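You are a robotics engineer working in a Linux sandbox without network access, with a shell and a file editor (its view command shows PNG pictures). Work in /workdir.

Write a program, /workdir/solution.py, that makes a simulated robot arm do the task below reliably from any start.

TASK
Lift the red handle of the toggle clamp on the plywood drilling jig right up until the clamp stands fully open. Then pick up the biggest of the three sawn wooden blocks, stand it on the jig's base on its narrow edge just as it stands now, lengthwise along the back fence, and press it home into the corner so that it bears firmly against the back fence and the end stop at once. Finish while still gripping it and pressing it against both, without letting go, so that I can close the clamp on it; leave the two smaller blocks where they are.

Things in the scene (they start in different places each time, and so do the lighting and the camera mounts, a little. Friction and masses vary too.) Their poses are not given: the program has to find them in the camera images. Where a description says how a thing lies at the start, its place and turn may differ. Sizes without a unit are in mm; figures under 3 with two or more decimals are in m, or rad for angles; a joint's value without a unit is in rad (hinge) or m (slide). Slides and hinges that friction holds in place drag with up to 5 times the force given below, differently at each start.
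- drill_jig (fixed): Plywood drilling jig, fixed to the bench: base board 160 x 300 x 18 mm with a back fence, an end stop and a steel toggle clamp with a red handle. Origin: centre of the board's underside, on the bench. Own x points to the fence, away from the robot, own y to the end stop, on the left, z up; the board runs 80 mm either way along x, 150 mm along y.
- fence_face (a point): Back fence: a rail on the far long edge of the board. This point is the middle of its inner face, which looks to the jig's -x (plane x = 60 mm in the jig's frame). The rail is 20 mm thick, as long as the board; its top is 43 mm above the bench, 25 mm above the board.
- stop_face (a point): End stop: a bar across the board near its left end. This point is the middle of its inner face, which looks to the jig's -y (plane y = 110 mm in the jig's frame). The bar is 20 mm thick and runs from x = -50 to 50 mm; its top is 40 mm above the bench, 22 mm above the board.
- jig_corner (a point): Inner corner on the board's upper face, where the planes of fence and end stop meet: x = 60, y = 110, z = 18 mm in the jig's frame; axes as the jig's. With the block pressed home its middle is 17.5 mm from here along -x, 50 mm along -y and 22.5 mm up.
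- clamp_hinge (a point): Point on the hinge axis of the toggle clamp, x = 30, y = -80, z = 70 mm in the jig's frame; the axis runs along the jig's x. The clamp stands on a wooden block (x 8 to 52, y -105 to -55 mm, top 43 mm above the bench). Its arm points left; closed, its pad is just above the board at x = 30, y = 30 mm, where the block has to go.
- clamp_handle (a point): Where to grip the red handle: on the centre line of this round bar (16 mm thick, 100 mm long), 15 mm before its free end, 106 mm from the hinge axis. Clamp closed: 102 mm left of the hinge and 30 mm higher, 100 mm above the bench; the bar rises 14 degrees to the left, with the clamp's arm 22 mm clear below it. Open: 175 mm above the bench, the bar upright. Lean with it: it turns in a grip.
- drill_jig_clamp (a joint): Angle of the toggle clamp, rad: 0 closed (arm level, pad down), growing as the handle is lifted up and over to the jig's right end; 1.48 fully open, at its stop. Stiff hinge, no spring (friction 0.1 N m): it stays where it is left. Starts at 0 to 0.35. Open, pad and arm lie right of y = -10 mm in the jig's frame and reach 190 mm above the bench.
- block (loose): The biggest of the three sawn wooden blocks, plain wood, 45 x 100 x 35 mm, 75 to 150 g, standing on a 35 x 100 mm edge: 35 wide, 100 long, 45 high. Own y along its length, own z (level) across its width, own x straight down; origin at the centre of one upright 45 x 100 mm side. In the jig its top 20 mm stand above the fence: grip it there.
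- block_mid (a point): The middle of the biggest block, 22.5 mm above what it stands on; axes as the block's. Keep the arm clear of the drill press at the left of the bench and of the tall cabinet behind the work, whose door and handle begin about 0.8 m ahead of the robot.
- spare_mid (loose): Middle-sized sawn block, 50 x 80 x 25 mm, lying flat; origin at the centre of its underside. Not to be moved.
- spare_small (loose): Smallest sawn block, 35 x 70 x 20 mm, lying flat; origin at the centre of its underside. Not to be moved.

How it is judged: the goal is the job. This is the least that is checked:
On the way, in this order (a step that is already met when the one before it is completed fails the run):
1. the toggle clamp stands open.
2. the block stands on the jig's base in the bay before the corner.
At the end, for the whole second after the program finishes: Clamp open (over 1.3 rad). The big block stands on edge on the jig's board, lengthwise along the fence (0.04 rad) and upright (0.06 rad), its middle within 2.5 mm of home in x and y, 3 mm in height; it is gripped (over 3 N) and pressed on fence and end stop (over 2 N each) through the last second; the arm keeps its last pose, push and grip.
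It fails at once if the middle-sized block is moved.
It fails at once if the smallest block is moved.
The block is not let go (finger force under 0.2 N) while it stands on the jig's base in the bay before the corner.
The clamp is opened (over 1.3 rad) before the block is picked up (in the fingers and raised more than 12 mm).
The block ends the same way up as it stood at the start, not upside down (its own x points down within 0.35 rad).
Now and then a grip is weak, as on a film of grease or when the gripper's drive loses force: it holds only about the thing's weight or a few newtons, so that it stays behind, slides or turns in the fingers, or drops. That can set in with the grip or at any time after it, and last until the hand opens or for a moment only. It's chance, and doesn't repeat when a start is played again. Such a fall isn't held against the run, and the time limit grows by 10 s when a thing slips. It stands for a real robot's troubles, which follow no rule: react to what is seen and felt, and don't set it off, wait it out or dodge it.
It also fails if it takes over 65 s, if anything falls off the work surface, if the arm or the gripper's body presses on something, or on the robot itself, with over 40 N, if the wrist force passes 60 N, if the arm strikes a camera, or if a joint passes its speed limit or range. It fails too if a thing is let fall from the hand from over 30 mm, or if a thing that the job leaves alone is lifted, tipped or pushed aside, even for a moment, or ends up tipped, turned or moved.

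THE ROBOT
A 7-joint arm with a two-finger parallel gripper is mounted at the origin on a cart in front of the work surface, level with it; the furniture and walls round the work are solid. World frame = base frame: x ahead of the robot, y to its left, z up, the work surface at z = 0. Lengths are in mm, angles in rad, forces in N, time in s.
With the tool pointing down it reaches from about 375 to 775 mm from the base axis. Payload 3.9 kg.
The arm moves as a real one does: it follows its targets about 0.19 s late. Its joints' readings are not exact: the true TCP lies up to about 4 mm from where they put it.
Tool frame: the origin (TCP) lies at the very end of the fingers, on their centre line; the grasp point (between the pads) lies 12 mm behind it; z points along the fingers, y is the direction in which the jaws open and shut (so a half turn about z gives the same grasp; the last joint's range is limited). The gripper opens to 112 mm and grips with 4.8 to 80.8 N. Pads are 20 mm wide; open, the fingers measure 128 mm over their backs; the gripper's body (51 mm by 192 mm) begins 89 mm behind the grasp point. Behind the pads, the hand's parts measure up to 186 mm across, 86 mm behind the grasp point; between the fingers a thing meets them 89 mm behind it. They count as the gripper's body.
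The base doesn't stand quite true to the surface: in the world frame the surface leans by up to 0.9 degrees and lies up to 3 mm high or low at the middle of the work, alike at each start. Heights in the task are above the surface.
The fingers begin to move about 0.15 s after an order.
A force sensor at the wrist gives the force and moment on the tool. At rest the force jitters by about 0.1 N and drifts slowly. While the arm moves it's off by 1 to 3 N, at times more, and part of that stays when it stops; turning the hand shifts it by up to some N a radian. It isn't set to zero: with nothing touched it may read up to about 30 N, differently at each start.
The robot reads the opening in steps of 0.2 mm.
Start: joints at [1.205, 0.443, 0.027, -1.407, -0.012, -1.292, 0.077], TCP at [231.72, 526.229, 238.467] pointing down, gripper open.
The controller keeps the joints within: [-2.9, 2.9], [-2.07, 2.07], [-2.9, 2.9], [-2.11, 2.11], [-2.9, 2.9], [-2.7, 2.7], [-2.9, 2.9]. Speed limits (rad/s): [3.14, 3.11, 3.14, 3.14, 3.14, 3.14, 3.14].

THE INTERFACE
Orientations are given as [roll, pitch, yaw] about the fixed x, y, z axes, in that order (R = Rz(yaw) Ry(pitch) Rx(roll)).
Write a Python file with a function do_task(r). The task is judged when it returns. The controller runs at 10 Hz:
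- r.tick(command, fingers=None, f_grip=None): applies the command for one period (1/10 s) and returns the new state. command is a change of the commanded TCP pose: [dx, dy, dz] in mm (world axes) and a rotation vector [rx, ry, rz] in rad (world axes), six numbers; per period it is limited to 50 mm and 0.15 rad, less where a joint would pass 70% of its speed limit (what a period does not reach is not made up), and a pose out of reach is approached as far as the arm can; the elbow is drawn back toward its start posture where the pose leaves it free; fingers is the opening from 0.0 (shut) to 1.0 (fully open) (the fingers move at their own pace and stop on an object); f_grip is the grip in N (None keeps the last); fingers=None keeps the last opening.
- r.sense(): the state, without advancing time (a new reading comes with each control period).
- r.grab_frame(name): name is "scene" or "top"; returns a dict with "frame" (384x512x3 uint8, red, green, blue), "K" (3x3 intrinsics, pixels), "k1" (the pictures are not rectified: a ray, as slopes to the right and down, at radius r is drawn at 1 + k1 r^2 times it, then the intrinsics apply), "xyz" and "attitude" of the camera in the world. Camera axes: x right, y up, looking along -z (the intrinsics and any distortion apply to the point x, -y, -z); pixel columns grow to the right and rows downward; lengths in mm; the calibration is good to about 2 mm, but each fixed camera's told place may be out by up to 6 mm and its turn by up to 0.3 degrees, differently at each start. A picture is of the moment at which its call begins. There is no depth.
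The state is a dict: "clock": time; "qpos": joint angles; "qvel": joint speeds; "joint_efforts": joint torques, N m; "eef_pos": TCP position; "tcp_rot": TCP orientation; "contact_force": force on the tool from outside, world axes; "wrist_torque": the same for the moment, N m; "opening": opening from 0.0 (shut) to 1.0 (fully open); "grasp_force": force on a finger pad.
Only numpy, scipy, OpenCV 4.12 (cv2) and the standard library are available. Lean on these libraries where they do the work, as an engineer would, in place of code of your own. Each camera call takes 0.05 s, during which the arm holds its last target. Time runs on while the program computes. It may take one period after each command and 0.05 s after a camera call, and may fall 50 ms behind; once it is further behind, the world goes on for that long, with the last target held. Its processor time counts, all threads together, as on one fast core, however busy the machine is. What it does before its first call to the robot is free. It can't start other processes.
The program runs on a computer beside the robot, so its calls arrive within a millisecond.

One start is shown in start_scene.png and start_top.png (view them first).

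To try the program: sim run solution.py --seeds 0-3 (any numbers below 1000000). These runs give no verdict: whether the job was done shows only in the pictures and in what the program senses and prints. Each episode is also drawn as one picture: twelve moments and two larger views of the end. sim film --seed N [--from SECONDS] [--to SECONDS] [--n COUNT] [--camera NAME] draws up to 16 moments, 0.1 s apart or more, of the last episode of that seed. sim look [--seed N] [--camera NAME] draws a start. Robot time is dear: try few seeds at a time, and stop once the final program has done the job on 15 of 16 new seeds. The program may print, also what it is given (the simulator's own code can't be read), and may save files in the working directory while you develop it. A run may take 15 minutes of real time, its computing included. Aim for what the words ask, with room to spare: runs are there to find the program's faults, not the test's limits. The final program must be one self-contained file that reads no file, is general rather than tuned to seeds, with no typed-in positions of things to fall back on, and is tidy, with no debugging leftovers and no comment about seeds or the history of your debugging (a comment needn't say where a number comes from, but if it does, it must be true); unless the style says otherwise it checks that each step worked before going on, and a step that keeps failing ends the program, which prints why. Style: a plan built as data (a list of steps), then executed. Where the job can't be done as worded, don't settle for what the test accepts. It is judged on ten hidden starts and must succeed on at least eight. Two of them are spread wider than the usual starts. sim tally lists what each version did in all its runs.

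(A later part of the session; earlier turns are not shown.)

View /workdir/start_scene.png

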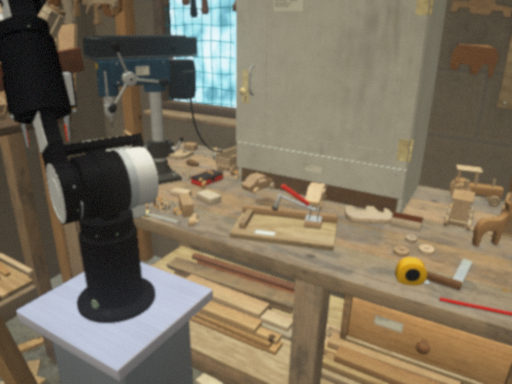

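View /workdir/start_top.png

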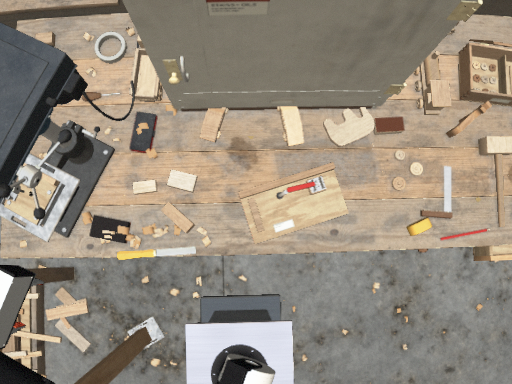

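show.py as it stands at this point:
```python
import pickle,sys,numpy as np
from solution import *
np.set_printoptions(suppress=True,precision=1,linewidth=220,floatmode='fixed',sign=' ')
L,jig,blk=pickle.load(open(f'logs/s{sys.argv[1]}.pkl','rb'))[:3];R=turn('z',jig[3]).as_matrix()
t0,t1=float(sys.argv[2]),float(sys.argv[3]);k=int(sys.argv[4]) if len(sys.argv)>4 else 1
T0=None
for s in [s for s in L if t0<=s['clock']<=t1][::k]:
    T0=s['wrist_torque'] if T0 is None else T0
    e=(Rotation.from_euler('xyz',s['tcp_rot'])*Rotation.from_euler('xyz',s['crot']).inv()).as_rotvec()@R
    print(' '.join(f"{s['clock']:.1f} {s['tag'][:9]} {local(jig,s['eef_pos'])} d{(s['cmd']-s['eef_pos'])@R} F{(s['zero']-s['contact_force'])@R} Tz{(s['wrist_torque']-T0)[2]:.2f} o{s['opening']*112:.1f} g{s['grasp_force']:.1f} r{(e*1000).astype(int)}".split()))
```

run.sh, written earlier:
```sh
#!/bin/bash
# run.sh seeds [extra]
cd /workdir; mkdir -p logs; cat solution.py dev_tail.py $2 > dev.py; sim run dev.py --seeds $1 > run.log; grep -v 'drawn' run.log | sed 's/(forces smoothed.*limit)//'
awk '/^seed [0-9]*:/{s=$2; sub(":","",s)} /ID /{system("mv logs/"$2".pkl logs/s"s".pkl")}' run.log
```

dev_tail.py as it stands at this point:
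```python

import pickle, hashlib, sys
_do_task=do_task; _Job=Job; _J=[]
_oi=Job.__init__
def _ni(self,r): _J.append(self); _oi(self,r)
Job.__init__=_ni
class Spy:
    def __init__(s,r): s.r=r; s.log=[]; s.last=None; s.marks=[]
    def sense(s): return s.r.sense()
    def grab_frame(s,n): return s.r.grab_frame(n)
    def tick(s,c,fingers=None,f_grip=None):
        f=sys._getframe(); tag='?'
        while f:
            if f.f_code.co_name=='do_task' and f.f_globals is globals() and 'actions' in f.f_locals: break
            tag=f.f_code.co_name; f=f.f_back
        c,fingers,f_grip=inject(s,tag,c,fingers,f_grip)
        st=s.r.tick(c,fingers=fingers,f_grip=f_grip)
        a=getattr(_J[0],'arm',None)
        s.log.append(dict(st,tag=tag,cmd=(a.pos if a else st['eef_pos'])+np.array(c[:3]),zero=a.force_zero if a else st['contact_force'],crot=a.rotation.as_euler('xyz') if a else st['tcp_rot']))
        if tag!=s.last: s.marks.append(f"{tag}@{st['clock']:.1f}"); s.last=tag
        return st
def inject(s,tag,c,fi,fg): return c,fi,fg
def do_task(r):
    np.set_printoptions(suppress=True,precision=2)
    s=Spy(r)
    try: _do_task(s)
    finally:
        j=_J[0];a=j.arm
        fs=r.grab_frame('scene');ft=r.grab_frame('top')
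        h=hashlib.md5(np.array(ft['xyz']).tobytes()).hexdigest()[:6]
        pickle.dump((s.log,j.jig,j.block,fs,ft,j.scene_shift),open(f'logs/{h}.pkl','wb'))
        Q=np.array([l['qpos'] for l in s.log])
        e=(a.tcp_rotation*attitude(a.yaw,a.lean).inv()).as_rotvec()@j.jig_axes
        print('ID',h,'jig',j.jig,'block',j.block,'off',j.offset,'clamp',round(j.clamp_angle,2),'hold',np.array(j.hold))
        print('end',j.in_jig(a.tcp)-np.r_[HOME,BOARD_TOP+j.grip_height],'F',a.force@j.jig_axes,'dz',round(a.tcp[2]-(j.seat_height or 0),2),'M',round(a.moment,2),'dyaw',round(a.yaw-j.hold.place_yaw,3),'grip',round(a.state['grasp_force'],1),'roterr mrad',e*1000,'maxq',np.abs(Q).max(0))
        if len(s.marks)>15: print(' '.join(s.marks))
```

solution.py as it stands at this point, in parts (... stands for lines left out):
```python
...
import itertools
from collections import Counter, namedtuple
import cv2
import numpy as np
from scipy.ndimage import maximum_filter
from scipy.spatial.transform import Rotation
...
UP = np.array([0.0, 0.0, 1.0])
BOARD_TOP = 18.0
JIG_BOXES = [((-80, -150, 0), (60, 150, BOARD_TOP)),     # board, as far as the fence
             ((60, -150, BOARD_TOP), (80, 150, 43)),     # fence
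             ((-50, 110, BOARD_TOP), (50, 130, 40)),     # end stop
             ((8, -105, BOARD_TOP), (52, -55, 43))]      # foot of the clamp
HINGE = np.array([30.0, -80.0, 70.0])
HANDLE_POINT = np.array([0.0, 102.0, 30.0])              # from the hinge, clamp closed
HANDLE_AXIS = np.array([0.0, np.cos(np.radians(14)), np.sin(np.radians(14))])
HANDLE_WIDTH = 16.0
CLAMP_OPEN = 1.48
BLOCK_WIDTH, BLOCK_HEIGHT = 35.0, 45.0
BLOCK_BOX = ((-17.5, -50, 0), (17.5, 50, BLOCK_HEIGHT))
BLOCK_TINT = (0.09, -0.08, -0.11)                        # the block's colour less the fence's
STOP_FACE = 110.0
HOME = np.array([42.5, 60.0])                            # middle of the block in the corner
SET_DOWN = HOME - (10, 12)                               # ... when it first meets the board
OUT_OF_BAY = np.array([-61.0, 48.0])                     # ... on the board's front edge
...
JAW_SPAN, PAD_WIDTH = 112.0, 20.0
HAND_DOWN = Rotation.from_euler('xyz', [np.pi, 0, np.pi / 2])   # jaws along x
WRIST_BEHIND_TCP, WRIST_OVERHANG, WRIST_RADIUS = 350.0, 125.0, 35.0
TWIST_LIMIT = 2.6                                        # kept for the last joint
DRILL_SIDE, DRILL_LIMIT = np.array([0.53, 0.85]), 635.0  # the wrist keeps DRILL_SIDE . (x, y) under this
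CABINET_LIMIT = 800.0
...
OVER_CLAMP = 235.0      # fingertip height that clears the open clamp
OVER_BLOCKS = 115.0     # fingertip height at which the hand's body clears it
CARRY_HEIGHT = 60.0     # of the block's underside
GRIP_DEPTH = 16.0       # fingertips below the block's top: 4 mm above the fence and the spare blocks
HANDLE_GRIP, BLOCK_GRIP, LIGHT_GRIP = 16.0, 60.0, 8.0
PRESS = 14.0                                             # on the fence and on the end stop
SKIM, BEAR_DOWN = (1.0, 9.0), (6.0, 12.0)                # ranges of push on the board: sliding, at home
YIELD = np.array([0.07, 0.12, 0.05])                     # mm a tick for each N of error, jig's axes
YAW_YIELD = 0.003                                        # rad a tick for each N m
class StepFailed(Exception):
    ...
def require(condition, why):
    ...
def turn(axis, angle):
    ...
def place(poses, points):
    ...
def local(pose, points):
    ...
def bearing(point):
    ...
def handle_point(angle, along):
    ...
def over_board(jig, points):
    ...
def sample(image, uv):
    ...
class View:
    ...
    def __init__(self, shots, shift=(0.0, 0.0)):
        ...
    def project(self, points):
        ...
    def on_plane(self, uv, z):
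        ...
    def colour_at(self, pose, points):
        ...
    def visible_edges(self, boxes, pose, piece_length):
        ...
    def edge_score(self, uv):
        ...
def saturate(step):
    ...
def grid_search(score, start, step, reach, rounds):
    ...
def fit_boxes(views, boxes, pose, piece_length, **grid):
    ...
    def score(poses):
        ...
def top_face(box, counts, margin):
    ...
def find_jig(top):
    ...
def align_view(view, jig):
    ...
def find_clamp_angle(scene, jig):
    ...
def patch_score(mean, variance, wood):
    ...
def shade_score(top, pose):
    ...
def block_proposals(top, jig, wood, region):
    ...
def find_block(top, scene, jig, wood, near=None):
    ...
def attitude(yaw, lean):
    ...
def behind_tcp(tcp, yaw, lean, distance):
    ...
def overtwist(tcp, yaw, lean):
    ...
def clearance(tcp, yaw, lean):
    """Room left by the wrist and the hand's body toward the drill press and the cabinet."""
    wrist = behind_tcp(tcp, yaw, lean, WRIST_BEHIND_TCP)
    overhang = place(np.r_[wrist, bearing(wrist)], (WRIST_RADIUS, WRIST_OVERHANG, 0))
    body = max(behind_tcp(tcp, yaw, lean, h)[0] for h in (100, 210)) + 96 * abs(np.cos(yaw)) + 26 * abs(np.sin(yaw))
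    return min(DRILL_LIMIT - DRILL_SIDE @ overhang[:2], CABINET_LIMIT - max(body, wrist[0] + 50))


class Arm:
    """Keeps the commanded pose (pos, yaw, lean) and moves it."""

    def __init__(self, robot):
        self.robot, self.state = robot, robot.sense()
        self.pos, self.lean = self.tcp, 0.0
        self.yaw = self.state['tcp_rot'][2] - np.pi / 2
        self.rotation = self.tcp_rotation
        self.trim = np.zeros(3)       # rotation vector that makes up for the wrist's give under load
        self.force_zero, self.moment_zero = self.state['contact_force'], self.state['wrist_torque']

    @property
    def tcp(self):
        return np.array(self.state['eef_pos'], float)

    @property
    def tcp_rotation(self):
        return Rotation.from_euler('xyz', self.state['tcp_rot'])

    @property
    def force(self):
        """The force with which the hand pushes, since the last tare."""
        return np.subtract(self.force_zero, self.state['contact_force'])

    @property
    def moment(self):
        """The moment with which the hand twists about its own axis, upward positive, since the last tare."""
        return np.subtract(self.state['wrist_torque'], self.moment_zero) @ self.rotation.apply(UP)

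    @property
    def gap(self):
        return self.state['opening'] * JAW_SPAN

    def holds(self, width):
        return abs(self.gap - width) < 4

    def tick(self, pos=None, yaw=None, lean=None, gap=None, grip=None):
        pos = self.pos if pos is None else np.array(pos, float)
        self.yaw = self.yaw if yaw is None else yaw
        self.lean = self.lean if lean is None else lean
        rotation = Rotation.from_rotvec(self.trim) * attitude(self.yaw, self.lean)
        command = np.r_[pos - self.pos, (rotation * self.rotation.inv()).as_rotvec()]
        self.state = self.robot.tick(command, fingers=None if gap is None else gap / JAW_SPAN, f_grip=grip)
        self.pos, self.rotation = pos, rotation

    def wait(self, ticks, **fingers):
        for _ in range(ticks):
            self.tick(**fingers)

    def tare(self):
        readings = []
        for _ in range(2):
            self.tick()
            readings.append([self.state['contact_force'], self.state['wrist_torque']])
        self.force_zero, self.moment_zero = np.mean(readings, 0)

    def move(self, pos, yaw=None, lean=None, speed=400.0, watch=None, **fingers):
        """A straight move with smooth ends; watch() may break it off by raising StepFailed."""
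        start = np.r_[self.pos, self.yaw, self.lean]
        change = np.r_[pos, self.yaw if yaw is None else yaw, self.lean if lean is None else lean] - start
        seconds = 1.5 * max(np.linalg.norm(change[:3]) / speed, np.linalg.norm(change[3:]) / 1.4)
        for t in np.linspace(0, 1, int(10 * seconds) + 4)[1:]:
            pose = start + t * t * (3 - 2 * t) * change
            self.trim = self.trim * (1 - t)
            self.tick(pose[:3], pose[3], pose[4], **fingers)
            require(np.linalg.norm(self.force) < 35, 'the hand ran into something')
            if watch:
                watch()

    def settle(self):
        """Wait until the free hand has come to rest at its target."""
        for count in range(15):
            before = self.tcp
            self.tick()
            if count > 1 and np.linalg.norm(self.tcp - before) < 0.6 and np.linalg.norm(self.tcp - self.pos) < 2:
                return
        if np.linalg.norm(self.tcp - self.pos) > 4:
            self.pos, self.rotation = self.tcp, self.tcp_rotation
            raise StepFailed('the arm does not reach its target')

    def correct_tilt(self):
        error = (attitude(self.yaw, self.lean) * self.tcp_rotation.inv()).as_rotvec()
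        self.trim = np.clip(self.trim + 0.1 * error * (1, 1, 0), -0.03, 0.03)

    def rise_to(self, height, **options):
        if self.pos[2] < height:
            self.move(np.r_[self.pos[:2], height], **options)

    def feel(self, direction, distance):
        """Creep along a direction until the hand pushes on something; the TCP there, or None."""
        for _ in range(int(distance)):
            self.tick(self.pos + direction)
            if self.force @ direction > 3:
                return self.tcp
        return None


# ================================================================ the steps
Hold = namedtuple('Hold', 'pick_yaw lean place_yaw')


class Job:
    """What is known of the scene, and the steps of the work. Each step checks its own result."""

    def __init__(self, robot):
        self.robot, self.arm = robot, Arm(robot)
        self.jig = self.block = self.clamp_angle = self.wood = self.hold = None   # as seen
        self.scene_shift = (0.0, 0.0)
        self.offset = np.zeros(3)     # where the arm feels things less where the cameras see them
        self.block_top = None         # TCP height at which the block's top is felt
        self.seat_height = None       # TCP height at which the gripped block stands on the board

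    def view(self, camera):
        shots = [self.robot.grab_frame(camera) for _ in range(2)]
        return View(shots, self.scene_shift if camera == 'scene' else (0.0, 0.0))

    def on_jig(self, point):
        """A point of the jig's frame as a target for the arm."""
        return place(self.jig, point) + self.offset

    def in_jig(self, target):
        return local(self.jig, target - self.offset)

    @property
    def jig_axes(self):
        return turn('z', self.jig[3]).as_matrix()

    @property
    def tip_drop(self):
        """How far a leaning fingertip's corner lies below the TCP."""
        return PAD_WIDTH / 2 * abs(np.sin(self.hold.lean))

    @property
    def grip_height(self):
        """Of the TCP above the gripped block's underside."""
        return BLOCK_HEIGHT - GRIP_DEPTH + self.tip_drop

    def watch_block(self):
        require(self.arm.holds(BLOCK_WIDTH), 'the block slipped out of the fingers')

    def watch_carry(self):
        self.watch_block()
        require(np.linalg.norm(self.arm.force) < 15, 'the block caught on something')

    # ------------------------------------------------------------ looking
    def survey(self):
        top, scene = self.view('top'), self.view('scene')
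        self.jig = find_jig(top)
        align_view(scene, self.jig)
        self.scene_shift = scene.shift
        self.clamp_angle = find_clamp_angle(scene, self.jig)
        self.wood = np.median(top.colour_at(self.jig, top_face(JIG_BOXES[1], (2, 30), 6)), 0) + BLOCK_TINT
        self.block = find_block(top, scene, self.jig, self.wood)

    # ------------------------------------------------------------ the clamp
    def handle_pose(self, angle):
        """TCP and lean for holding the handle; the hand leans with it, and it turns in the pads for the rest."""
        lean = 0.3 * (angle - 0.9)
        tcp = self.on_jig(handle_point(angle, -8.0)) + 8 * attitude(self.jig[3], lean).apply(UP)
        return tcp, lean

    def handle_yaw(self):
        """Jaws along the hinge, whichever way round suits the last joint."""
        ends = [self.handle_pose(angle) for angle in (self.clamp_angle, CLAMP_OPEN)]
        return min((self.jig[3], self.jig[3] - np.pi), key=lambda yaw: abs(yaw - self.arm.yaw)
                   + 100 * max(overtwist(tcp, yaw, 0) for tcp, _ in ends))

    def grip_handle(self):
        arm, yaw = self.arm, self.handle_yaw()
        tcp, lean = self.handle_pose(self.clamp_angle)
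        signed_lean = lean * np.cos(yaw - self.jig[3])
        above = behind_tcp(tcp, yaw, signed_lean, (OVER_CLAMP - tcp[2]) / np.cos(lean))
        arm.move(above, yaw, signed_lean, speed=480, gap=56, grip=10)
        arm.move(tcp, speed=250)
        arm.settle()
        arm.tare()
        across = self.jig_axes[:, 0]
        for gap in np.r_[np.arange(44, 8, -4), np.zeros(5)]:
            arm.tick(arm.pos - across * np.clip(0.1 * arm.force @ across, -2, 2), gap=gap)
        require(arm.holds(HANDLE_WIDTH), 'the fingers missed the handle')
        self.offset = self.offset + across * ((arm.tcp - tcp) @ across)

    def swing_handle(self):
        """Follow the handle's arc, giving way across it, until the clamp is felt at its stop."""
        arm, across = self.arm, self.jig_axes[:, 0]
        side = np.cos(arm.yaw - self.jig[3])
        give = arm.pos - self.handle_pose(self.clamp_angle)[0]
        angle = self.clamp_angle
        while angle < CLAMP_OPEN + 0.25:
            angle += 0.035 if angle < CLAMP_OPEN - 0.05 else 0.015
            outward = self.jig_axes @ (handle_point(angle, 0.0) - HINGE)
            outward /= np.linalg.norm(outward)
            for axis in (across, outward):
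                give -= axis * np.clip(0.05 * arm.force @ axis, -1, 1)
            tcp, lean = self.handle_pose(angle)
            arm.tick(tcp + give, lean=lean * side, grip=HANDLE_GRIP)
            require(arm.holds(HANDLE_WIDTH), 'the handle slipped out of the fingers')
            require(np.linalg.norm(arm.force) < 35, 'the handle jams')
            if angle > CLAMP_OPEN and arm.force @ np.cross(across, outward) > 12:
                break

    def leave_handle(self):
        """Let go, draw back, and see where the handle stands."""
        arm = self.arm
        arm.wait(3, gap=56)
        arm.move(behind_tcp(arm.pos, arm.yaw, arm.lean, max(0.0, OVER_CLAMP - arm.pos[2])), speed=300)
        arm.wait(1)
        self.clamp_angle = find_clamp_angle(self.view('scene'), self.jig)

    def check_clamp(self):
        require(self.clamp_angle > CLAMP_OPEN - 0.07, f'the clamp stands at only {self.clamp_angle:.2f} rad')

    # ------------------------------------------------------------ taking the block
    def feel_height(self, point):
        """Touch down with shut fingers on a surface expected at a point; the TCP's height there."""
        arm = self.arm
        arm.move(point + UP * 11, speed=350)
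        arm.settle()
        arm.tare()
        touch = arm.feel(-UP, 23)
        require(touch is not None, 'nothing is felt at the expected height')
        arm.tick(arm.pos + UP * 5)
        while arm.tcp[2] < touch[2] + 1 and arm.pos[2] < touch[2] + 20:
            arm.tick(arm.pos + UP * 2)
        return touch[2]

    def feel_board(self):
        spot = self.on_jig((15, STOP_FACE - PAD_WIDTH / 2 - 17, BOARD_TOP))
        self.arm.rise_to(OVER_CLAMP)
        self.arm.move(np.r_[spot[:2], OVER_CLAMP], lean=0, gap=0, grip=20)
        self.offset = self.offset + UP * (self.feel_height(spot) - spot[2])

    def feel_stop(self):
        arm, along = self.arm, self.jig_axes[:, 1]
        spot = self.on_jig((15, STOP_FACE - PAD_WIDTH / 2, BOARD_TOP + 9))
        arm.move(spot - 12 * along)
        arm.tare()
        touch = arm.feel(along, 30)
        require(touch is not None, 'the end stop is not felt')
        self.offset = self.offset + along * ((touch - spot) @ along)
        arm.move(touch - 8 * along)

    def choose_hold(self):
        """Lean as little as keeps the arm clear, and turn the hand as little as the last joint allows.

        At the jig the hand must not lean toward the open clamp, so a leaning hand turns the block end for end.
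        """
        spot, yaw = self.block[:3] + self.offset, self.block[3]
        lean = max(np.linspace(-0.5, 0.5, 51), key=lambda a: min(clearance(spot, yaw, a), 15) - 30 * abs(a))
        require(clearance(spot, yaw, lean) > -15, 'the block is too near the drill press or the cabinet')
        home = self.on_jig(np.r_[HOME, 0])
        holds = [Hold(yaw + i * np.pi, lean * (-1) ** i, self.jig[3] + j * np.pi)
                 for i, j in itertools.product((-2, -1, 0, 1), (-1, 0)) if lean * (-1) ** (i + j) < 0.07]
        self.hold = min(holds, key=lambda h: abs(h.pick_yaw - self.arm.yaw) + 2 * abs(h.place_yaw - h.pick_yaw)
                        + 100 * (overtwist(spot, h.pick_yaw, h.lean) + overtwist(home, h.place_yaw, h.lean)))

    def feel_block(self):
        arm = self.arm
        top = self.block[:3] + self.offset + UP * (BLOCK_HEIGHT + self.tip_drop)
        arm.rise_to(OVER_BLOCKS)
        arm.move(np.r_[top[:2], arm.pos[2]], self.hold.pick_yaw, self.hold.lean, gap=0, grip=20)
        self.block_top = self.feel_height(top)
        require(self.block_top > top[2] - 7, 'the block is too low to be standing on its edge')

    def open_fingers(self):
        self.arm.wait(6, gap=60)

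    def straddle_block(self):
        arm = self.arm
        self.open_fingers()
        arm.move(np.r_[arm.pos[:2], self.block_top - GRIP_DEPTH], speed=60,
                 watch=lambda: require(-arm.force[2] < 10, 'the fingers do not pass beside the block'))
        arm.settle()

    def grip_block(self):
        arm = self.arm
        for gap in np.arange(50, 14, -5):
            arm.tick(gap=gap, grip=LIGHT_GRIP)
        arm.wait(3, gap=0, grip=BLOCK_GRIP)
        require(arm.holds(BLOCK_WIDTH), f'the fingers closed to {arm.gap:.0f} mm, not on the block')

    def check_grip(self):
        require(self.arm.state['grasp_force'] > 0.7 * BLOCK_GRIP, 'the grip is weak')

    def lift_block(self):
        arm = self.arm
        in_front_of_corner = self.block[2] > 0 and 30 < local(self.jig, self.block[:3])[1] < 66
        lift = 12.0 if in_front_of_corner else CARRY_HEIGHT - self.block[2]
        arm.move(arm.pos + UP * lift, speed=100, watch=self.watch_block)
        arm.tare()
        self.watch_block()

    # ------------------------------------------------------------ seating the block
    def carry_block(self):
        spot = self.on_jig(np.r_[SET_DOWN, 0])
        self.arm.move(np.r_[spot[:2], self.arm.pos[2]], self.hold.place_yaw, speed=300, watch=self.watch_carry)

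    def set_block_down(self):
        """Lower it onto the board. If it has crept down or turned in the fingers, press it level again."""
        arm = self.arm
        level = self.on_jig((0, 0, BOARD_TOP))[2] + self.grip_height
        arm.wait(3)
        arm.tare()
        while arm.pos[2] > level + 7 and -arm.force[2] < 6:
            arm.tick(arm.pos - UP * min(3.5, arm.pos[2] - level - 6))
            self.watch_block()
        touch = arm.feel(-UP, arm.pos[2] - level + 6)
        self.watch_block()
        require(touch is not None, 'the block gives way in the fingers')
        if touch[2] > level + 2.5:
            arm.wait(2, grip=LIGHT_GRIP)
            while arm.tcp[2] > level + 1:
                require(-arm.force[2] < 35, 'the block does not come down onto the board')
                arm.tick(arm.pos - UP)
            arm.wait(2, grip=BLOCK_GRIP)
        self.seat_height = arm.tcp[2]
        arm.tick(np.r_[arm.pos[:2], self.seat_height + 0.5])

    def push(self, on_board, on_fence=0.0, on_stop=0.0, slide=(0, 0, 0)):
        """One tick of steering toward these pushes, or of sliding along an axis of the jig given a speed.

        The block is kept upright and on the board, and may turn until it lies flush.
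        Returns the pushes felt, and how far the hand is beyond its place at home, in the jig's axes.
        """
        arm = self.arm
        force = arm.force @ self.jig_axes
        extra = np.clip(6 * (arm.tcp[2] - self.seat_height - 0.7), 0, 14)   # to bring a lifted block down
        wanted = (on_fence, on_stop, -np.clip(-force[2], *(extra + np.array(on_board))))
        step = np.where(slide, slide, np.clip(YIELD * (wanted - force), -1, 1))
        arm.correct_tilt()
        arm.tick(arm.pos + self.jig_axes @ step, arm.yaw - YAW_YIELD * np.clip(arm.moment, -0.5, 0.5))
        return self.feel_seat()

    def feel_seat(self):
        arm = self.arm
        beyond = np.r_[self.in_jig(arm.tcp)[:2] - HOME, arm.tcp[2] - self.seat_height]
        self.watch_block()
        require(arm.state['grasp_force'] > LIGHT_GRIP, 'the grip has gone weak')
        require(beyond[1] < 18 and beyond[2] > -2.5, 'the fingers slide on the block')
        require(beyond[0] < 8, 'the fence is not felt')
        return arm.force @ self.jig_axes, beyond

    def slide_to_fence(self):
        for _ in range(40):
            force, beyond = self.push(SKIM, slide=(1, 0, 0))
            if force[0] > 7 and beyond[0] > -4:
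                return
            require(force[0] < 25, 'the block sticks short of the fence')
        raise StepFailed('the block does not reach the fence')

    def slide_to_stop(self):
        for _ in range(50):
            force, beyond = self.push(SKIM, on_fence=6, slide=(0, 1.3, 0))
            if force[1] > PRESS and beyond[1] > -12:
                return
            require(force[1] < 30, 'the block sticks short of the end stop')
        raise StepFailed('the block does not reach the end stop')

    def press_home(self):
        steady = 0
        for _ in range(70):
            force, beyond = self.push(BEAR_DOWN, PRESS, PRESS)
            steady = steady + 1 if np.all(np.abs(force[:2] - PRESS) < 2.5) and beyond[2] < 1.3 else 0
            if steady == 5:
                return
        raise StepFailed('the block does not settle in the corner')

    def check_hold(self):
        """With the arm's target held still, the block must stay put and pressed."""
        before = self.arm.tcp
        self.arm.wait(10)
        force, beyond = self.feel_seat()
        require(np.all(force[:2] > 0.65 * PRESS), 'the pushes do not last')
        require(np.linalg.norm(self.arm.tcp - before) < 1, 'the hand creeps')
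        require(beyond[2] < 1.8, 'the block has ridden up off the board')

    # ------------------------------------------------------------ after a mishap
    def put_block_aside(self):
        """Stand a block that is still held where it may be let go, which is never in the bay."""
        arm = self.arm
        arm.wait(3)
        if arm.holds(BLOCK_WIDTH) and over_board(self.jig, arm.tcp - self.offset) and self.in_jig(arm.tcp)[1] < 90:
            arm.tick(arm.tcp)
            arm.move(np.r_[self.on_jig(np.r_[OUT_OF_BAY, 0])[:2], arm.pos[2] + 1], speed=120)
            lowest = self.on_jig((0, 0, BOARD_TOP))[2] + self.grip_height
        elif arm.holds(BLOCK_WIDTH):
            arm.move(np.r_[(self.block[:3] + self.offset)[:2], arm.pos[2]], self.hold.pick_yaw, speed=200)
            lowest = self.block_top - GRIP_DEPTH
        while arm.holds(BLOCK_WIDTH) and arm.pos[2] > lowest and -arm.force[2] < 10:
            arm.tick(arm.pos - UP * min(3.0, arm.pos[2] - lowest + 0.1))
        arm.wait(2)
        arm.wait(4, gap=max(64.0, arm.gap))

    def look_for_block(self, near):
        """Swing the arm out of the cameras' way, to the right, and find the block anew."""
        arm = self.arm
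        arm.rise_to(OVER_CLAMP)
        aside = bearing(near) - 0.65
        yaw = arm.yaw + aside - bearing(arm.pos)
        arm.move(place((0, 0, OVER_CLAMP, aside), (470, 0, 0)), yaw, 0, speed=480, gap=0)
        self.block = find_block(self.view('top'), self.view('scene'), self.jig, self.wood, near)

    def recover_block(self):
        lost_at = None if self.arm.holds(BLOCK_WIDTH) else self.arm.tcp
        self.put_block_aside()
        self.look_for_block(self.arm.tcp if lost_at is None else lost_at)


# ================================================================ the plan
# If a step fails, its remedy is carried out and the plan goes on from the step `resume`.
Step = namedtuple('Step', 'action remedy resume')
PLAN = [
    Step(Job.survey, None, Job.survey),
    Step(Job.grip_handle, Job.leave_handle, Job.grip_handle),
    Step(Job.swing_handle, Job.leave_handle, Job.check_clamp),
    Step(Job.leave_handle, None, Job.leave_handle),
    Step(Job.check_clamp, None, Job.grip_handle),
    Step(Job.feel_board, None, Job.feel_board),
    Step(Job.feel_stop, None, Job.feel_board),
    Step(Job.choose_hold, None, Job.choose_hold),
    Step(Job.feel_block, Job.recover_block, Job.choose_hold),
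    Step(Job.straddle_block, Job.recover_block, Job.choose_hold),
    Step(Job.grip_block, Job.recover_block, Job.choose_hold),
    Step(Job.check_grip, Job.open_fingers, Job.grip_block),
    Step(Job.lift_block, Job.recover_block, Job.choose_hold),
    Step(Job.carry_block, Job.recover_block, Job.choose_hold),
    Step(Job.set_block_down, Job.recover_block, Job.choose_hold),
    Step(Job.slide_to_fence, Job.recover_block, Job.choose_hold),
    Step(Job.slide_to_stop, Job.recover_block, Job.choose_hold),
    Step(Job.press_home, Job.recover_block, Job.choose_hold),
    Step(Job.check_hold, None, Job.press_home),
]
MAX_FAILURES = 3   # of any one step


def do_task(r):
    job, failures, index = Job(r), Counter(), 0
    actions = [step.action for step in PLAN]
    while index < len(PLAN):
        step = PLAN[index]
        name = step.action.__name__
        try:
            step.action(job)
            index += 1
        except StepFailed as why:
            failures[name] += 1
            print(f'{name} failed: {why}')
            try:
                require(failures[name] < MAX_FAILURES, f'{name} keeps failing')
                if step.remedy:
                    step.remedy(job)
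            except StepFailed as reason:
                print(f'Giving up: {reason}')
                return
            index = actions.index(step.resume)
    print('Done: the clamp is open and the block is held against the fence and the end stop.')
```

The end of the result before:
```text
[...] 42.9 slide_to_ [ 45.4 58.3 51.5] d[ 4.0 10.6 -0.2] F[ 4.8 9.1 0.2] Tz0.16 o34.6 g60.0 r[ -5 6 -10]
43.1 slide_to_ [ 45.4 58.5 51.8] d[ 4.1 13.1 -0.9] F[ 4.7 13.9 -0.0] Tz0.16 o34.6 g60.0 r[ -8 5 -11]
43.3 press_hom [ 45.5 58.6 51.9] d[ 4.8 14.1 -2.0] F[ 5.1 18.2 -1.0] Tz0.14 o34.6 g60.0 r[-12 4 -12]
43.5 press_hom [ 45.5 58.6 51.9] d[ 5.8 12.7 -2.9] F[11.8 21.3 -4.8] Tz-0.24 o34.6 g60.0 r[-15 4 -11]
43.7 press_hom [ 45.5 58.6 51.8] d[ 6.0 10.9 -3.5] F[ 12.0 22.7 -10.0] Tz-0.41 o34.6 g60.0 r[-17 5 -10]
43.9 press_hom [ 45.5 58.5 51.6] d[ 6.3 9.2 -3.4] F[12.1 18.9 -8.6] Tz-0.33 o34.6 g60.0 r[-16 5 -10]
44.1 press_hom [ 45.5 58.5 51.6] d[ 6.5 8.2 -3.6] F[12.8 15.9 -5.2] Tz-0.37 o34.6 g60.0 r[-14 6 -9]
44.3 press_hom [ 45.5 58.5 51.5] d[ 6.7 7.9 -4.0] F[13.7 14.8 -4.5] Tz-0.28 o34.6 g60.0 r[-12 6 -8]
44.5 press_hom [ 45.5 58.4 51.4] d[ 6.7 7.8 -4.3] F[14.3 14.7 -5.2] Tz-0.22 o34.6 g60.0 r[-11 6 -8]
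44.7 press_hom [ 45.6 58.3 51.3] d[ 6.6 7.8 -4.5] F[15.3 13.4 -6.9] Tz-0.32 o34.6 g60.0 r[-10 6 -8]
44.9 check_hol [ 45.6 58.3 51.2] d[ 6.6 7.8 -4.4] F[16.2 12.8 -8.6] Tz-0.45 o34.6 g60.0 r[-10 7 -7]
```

```bash
cd /workdir; python3 show.py 10 27.8 32.2 | cut -d' ' -f1,2,12- | awk '{print $1,$2,$(NF-5),$(NF-4),$(NF-3),$(NF-2)}' | column -c 200; ./run.sh 1-4
```

```text
seed 1: ran (40.64 s, 1.04 s of it while the program computed)
  peaks : {'wrist_N': 25.86, 'joint_speed': 0.38}
  printed:
    Done: the clamp is open and the block is held against the fence and the end stop.
    ID 033cb8 jig [ 538.1  -157.32    0.      0.3 ] block [522.   162.     0.    -0.14] off [ 5.63 -6.14  3.12] clamp 1.48 hold [-0.14  0.    0.3 ]
    end [0.89 0.99 1.13] F [15.7  14.41 -8.98] dz 0.3 M 0.02 dyaw 0.005 grip 60.0 roterr mrad [-0.3   2.06 -1.16] maxq [1.2  0.77 0.22 1.77 0.18 1.67 2.26]
seed 2: ran (39.97 s, 1.37 s of it while the program computed)
  peaks : {'wrist_N': 25.63, 'joint_speed': 0.41}
  printed:
    Done: the clamp is open and the block is held against the fence and the end stop.
    ID 57d95e jig [ 558.77 -248.15    0.      0.03] block [547.5   35.5    0.    -0.61] off [-4.5   0.39  2.93] clamp 1.48 hold [-0.61  0.    0.03]
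    end [0.39 1.15 1.23] F [13.73 18.97 -6.64] dz 0.55 M 0.18 dyaw 0.002 grip 59.6 roterr mrad [-3.59  3.88 -4.21] maxq [1.2  0.81 0.24 1.73 0.16 1.67 2.13]
seed 3: ran (40.82 s, 1.02 s of it while the program computed)
  peaks : {'wrist_N': 24.95, 'joint_speed': 0.37}
  printed:
    Done: the clamp is open and the block is held against the fence and the end stop.
    ID dc4f6a jig [ 527.01 -246.27    0.      0.18] block [572.5   79.5    0.     0.49] off [0.82 7.08 2.51] clamp 1.47 hold [0.49 0.   0.18]
    end [ 0.52 -1.33  1.27] F [15.75 12.61 -7.95] dz 0.53 M 0.19 dyaw 0.015 grip 59.9 roterr mrad [-1.33  3.5  -5.94] maxq [1.2  0.78 0.26 1.75 0.2  1.65 2.26]
seed 4: ran (40.3 s, 1.2 s of it while the program computed)
  peaks : {'wrist_N': 27.6, 'joint_speed': 0.34}
  printed:
    Done: the clamp is open and the block is held against the fence and the end stop.
    ID 6ed760 jig [ 558.96 -199.28    0.      0.02] block [614.   201.5    0.     0.21] off [ 6.53 -2.34  3.32] clamp 1.47 hold [0.21 0.   0.02]
    end [ 0.06 -0.66  1.33] F [14.69 11.96 -7.28] dz 0.7 M 0.32 dyaw 0.027 grip 60.0 roterr mrad [-2.33  4.43 -4.15] maxq [1.2  0.78 0.22 1.69 0.17 1.6  2.06]
4 run
bash: column: command not found
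```

```bash
cd /workdir; python3 show.py 10 27.8 32.2 | grep -o '^[0-9.]*\| o[0-9.]* g[0-9.]*' | tr '\n' ' '; python3 - <<'E'
from solution import *
import pickle
ims=[]
for s in (1,2,3,4,5,10,19,23):
    L,jig,blk,fs,ft,sh=pickle.load(open(f'logs/s{s}.pkl','rb'));v=View([fs],sh)
    b=np.r_[place(jig,np.r_[HOME,18]),jig[3]]
    c0=v.project(b[:3]+[0,0,22]).astype(int)-[35,30]
    o=cv2.resize(fs['frame'][c0[1]:c0[1]+55,c0[0]:c0[0]+70,::-1],None,fx=6,fy=6,interpolation=cv2.INTER_CUBIC)
    for u in (v.project(place(b,v.visible_edges([BLOCK_BOX],b,35).reshape(-1,3)))-c0+.5)*6: cv2.circle(o,(int(u[0]),int(u[1])),1,(255,0,0),-1)
    ims.append(o)
cv2.imwrite('/tmp/a.png',np.vstack([np.hstack(ims[:4]),np.hstack(ims[4:])]))
E
```

View /tmp/a.png

```text
27.9  o35.0 g8.0 28.0  o35.0 g5.7 28.1  o35.0 g5.1 28.2  o35.0 g5.1 28.3  o35.0 g5.1 28.4  o35.0 g5.1 28.5  o37.6 g0.0 28.6  o48.5 g0.0 28.7  o58.0 g0.0 28.8  o59.7 g0.0 28.9  o59.9 g0.0 29.0  o59.9 g0.0 29.1  o57.3 g0.0 29.2  o48.5 g0.0 29.3  o42.9 g0.0 29.4  o37.9 g0.0 29.5  o35.0 g8.0 29.6  o35.0 g8.0 29.7  o35.0 g3.0 29.8  o35.0 g2.1 29.9  o35.0 g2.1 30.0  o35.0 g2.1 30.1  o35.0 g2.1 30.2  o37.6 g0.0 30.3  o48.5 g0.0 30.4  o58.0 g0.0 30.5  o59.7 g0.0 30.6  o59.9 g0.0 30.7  o59.9 g0.0 30.8  o57.3 g0.0 30.9  o48.5 g0.0 31.0  o42.9 g0.0 31.1  o37.9 g0.0 31.2  o35.0 g8.0 31.3  o35.0 g8.0 31.4  o35.0 g8.0 31.5  o34.6 g60.0 31.6  o34.6 g60.0 31.7  o34.6 g60.0 31.8  o34.6 g60.0 31.9  o34.6 g60.0 32.0  o34.6 g60.0 32.1  o34.6 g60.0 32.2  o34.6 g60.0
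```

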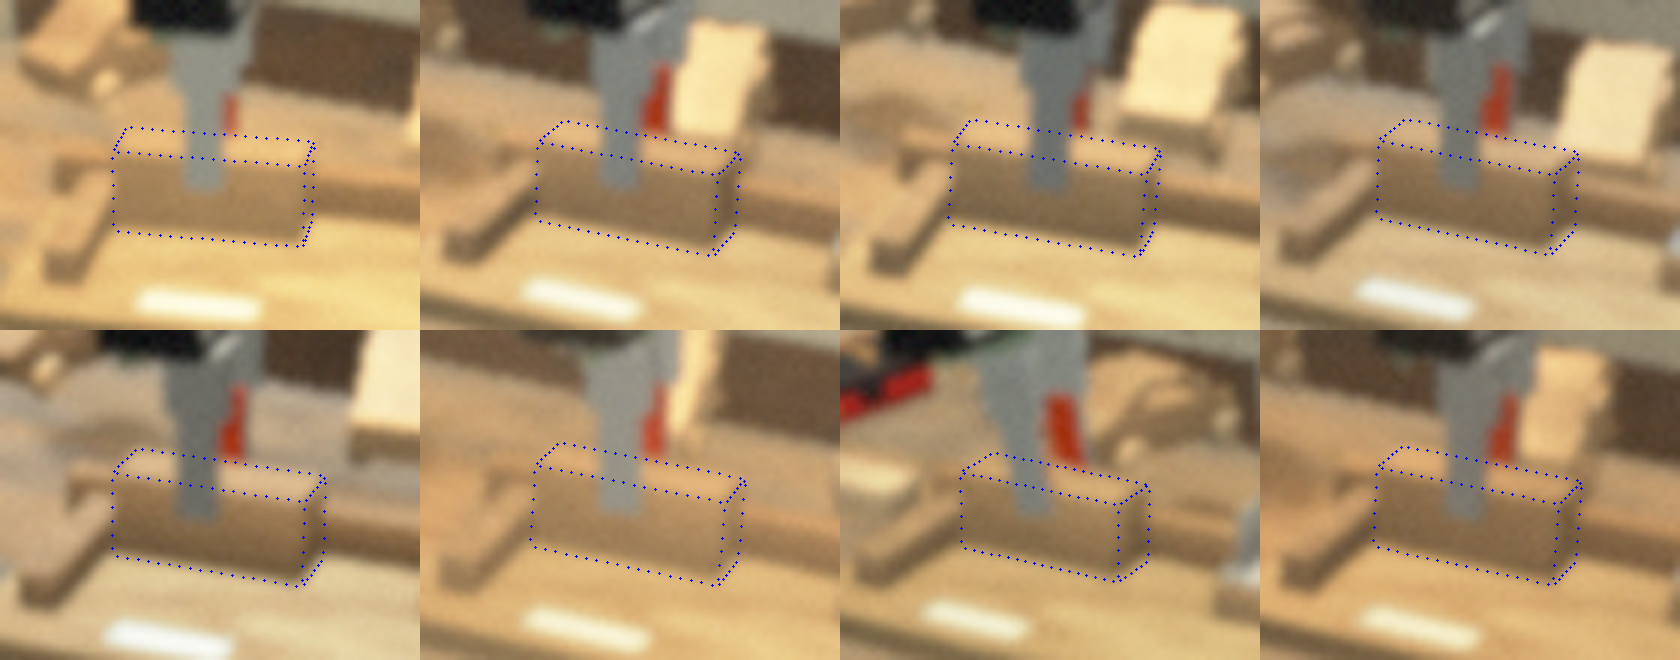

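```bash
cd /workdir; python3 - <<'E'
s=open('solution.py').read()
def rep(a,b):
    global s
    assert s.count(a)==1,a
    s=s.replace(a,b)
rep("""        arm.tare()
        self.watch_block()

    # ------------------------------------------------------------ seating""","""        arm.tare()
        self.watch_block()
        self.check_grip()

    # ------------------------------------------------------------ seating""")
rep("""        self.seat_height = None ""","""        self.last_held = None         # where the block was when it left the fingers
        self.seat_height = None """)
rep("""        self.watch_block()
        require(arm.state['grasp_force'] > LIGHT_GRIP, 'the grip has gone weak')
        require(beyond[1] < 18""","""        self.watch_block()
        require(arm.state['grasp_force'] > BLOCK_GRIP / 4, 'the grip has gone weak')
        require(beyond[1] < 18""")
a=s.index("    # ------------------------------------------------------------ after a mishap")
s=s[:a]+'''    # ------------------------------------------------------------ after a mishap
    def put_block_aside(self):
        """Stand the block, if it is still held, where it may be let go, which is never in the bay."""
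        arm = self.arm
        self.last_held = arm.tcp
        arm.wait(2)
        if arm.holds(BLOCK_WIDTH):
            here = self.in_jig(arm.tcp)
            if over_board(self.jig, arm.tcp - self.offset) and 20 < here[1] < 90:
                # Fingers that are beyond home have slid along the block by that much.
                slid = max(0.0, here[1] - HOME[1])
                self.block = np.r_[place(self.jig, np.r_[OUT_OF_BAY, BOARD_TOP]), self.jig[3]]
                self.block_top = self.offset[2] + BOARD_TOP + BLOCK_HEIGHT + self.tip_drop
                self.hold = self.hold._replace(pick_yaw=self.hold.place_yaw)
                arm.tick(arm.tcp + UP)
                spot = self.on_jig(np.r_[OUT_OF_BAY + (0, slid), 0])
            else:
                spot = self.block[:3] + self.offset
            arm.move(np.r_[spot[:2], arm.pos[2]], self.hold.pick_yaw, speed=160)
            lowest = self.block_top - GRIP_DEPTH
            while arm.holds(BLOCK_WIDTH) and arm.pos[2] > lowest and -arm.force[2] < 10:
                arm.tick(arm.pos - UP * min(4.0, arm.pos[2] - lowest + 0.1))
            arm.wait(2)
            self.last_held = arm.tcp
        still_held = arm.holds(BLOCK_WIDTH)
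        self.open_fingers()
        return still_held

    def regrip_in_place(self):
        """Put the block aside and bring the open fingers to its middle again."""
        self.watch_block()
        require(self.put_block_aside(), 'the block was lost on the way')
        self.arm.move(np.r_[(self.block[:3] + self.offset)[:2], self.block_top - GRIP_DEPTH], speed=60)
        self.arm.settle()

    def look_for_block(self):
        """Put the block aside, swing the arm to the right, out of the cameras' way, and find the block anew."""
        arm = self.arm
        self.put_block_aside()
        arm.rise_to(OVER_CLAMP)
        aside = bearing(self.last_held) - 0.65
        yaw = arm.yaw + aside - bearing(arm.pos)
        arm.move(place((0, 0, OVER_CLAMP, aside), (470, 0, 0)), yaw, 0, speed=480, gap=0)
        arm.wait(2)
        self.block = find_block(self.view('top'), self.view('scene'), self.jig, self.wood, self.last_held)


# ================================================================ the plan
# When a step fails, its remedies are tried in turn, and the plan goes on where the one that worked says.
Step = namedtuple('Step', 'action remedies')
Remedy = namedtuple('Remedy', 'action resume')
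REGRIP = Remedy(Job.regrip_in_place, resume=Job.grip_block)
REFIND = Remedy(Job.look_for_block, resume=Job.choose_hold)
PLAN = [
    Step(Job.survey, [Remedy(None, resume=Job.survey)]),
    Step(Job.grip_handle, [Remedy(Job.leave_handle, resume=Job.grip_handle)]),
    Step(Job.swing_handle, [Remedy(None, resume=Job.leave_handle)]),
    Step(Job.leave_handle, [Remedy(None, resume=Job.leave_handle)]),
    Step(Job.check_clamp, [Remedy(None, resume=Job.grip_handle)]),
    Step(Job.feel_board, [Remedy(None, resume=Job.feel_board)]),
    Step(Job.feel_stop, [Remedy(None, resume=Job.feel_board)]),
    Step(Job.choose_hold, []),
    Step(Job.feel_block, [REFIND]),
    Step(Job.straddle_block, [REFIND]),
    Step(Job.grip_block, [REFIND]),
    Step(Job.check_grip, [Remedy(Job.open_fingers, resume=Job.grip_block)]),
    Step(Job.lift_block, [REGRIP, REFIND]),
    Step(Job.carry_block, [REFIND]),
    Step(Job.set_block_down, [REFIND]),
    Step(Job.slide_to_fence, [REGRIP, REFIND]),
    Step(Job.slide_to_stop, [REGRIP, REFIND]),
    Step(Job.press_home, [REGRIP, REFIND]),
    Step(Job.check_hold, [Remedy(None, resume=Job.press_home)]),
]
MAX_FAILURES = 4   # of any one step


def attempt(action, job):
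    """Carry out an action and tell whether it worked; if not, print why."""
    try:
        action(job)
    except StepFailed as why:
        print(f'{action.__name__} failed: {why}')
        return False
    return True


def do_task(r):
    job, failures, index = Job(r), Counter(), 0
    actions = [step.action for step in PLAN]
    while index < len(PLAN):
        step = PLAN[index]
        if attempt(step.action, job):
            index += 1
            continue
        failures[index] += 1
        remedies = step.remedies if failures[index] < MAX_FAILURES else []
        remedy = next((m for m in remedies if m.action is None or attempt(m.action, job)), None)
        if remedy is None:
            print(f'Giving up: {step.action.__name__} has failed {failures[index]} time(s) and no remedy is left.')
            return
        index = actions.index(remedy.resume)
    print('Done: the clamp is open and the block is held against the fence and the end stop.')
'''
open('solution.py','w').write(s)
t=open('dev_tail.py').read()
t=t.replace("if f.f_code.co_name=='do_task' and f.f_globals is globals() and 'actions' in f.f_locals: break","if f.f_code.co_name=='attempt': break")
open('dev_tail.py','w').write(t)
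E
cat > injA.py <<'E'
# handle slips mid swing; grip weakens at the stop
from collections import Counter
N=Counter(); S={}
def inject(s,tag,c,fi,fg):
    N[tag]+=1
    if tag=='swing_handle' and N[tag]==15: fi=0.3
    if tag=='press_home' and N[tag]==5: S['weak']=True
    if S.get('weak'):
        fg=4.8
        if fi is not None and fi>0.4: S['weak']=False
    return c,fi,fg
E
cat > injB.py <<'E'
# drop mid carry
from collections import Counter
N=Counter()
def inject(s,tag,c,fi,fg):
    N[tag]+=1
    if tag=='carry_block' and N[tag]==4: fi=0.33
    if tag=='carry_block' and N[tag]==6: fi=0
    if tag=='look_for_block' and N[tag]==1: fi=0
    return c,fi,fg
E
cat > injC.py <<'E'
# block creeps down in the fingers; later it drops over the board
from collections import Counter
N=Counter()
def inject(s,tag,c,fi,fg):
    N[tag]+=1
    if tag=='lift_block' and N[tag]==2: fi=0.33
    if tag=='lift_block' and N[tag]==4: fi=0
    return c,fi,fg
E
cat > injD.py <<'E'
from collections import Counter
N=Counter()
def inject(s,tag,c,fi,fg):
    N[tag]+=1
    if tag=='set_block_down' and N[tag]==4: fi=0.33
    if tag=='set_block_down' and N[tag]==6: fi=0
    return c,fi,fg
E
./run.sh 6 injA.py; ./run.sh 7 injB.py; ./run.sh 11 injC.py; ./run.sh 12 injD.py
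```

```text
seed 6: ran (56.36 s, 1.06 s of it while the program computed)
  peaks : {'wrist_N': 30.24, 'joint_speed': 0.39}
  printed:
    swing_handle failed: the handle slipped out of the fingers
    check_clamp failed: the clamp stands at only 0.80 rad
    press_home failed: the grip has gone weak
    Done: the clamp is open and the block is held against the fence and the end stop.
    ID 292ca8 jig [ 493.78 -241.92    0.      0.13] block [ 426.97 -202.4    18.      0.13] off [0.91 1.28 2.26] clamp 1.47 hold [0.13 0.   0.13]
    end [ 2.23 -0.05  1.69] F [14.08 13.6  -8.89] dz 0.43 M -0.16 dyaw 0.002 grip 60.0 roterr mrad [-2.04  3.11  3.67] maxq [1.2  0.73 0.31 1.92 0.1  1.6  2.27]
    grip_handle@1.4 swing_handle@7.3 leave_handle@9.0 grip_handle@10.2 swing_handle@13.3 leave_handle@16.0 feel_board@17.1 feel_stop@22.1 feel_block@24.4 straddle_block@29.3 grip_block@31.1 lift_block@32.2 carry_block@33.6 set_block_down@35.8 slide_to_fence@38.4 slide_to_stop@40.1 press_home@41.4 regrip_in_place@41.9 grip_block@44.9 lift_block@46.0 carry_block@46.6 set_block_down@47.3 slide_to_fence@48.9 slide_to_stop@50.6 press_home@52.0 check_hold@54.1
1 run
seed 7: ran (54.38 s, 1.28 s of it while the program computed)
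  peaks : {'wrist_N': 29.45, 'joint_speed': 0.36}
  printed:
    carry_block failed: the block slipped out of the fingers
    Done: the clamp is open and the block is held against the fence and the end stop.
    ID 08571e jig [ 480.37 -271.44    0.      0.08] block [507.88 -29.12   0.     0.11] off [2.44 0.64 2.01] clamp 1.48 hold [0.11 0.   0.08]
    end [ 1.02 -0.98  0.9 ] F [ 16.01  12.42 -10.06] dz 0.26 M 0.1 dyaw -0.007 grip 59.9 roterr mrad [-0.24  2.89  3.76] maxq [1.2  0.73 0.32 1.83 0.17 1.61 2.28]
    grip_handle@1.4 swing_handle@7.3 leave_handle@11.9 feel_board@13.0 feel_stop@18.0 feel_block@20.3 straddle_block@24.9 grip_block@26.7 lift_block@27.8 carry_block@29.2 look_for_block@30.0 feel_block@33.3 straddle_block@38.4 grip_block@40.2 lift_block@41.3 carry_block@42.7 set_block_down@43.9 slide_to_fence@46.4 slide_to_stop@47.9 press_home@49.2 check_hold@52.1
1 run
seed 11: ran (41.86 s, 1.06 s of it while the program computed)
  peaks : {'wrist_N': 37.28, 'joint_speed': 0.35}
  printed:
    Done: the clamp is open and the block is held against the fence and the end stop.
    ID baa5da jig [ 523.6  -269.5     0.      0.01] block [494.  113.    0.    0.3] off [8.87 2.67 2.58] clamp 1.48 hold [0.3  0.   0.01]
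    end [ 0.19 -3.42  0.72] F [14.97 11.69 -7.96] dz 0.6 M 0.31 dyaw 0.021 grip 60.0 roterr mrad [-2.63  4.93 -4.06] maxq [1.2  0.79 0.27 1.82 0.2  1.65 2.16]
1 run
seed 12: ran (51.67 s, 1.17 s of it while the program computed)
  peaks : {'wrist_N': 30.63, 'joint_speed': 0.35}
  printed:
    set_block_down failed: the block slipped out of the fingers
    Done: the clamp is open and the block is held against the fence and the end stop.
    ID 0e167f jig [ 497.28 -192.38    0.      0.05] block [ 528.53 -138.93   18.      0.06] off [ 1.88 -3.96  2.74] clamp 1.47 hold [0.06 0.   0.05]
    end [0.23 0.46 0.93] F [15.14 13.91 -7.59] dz 0.42 M -0.27 dyaw 0.008 grip 60.0 roterr mrad [-1.11  1.16  3.84] maxq [1.2  0.73 0.28 1.82 0.18 1.54 2.18]
    grip_handle@1.3 swing_handle@7.0 leave_handle@11.9 feel_board@13.0 feel_stop@17.9 feel_block@19.7 straddle_block@24.1 grip_block@25.9 lift_block@27.0 carry_block@28.4 set_block_down@29.7 look_for_block@30.5 feel_block@34.0 straddle_block@39.1 grip_block@40.9 lift_block@42.0 carry_block@42.6 set_block_down@42.9 slide_to_fence@44.6 slide_to_stop@46.1 press_home@47.5 check_hold@49.4
1 run
```

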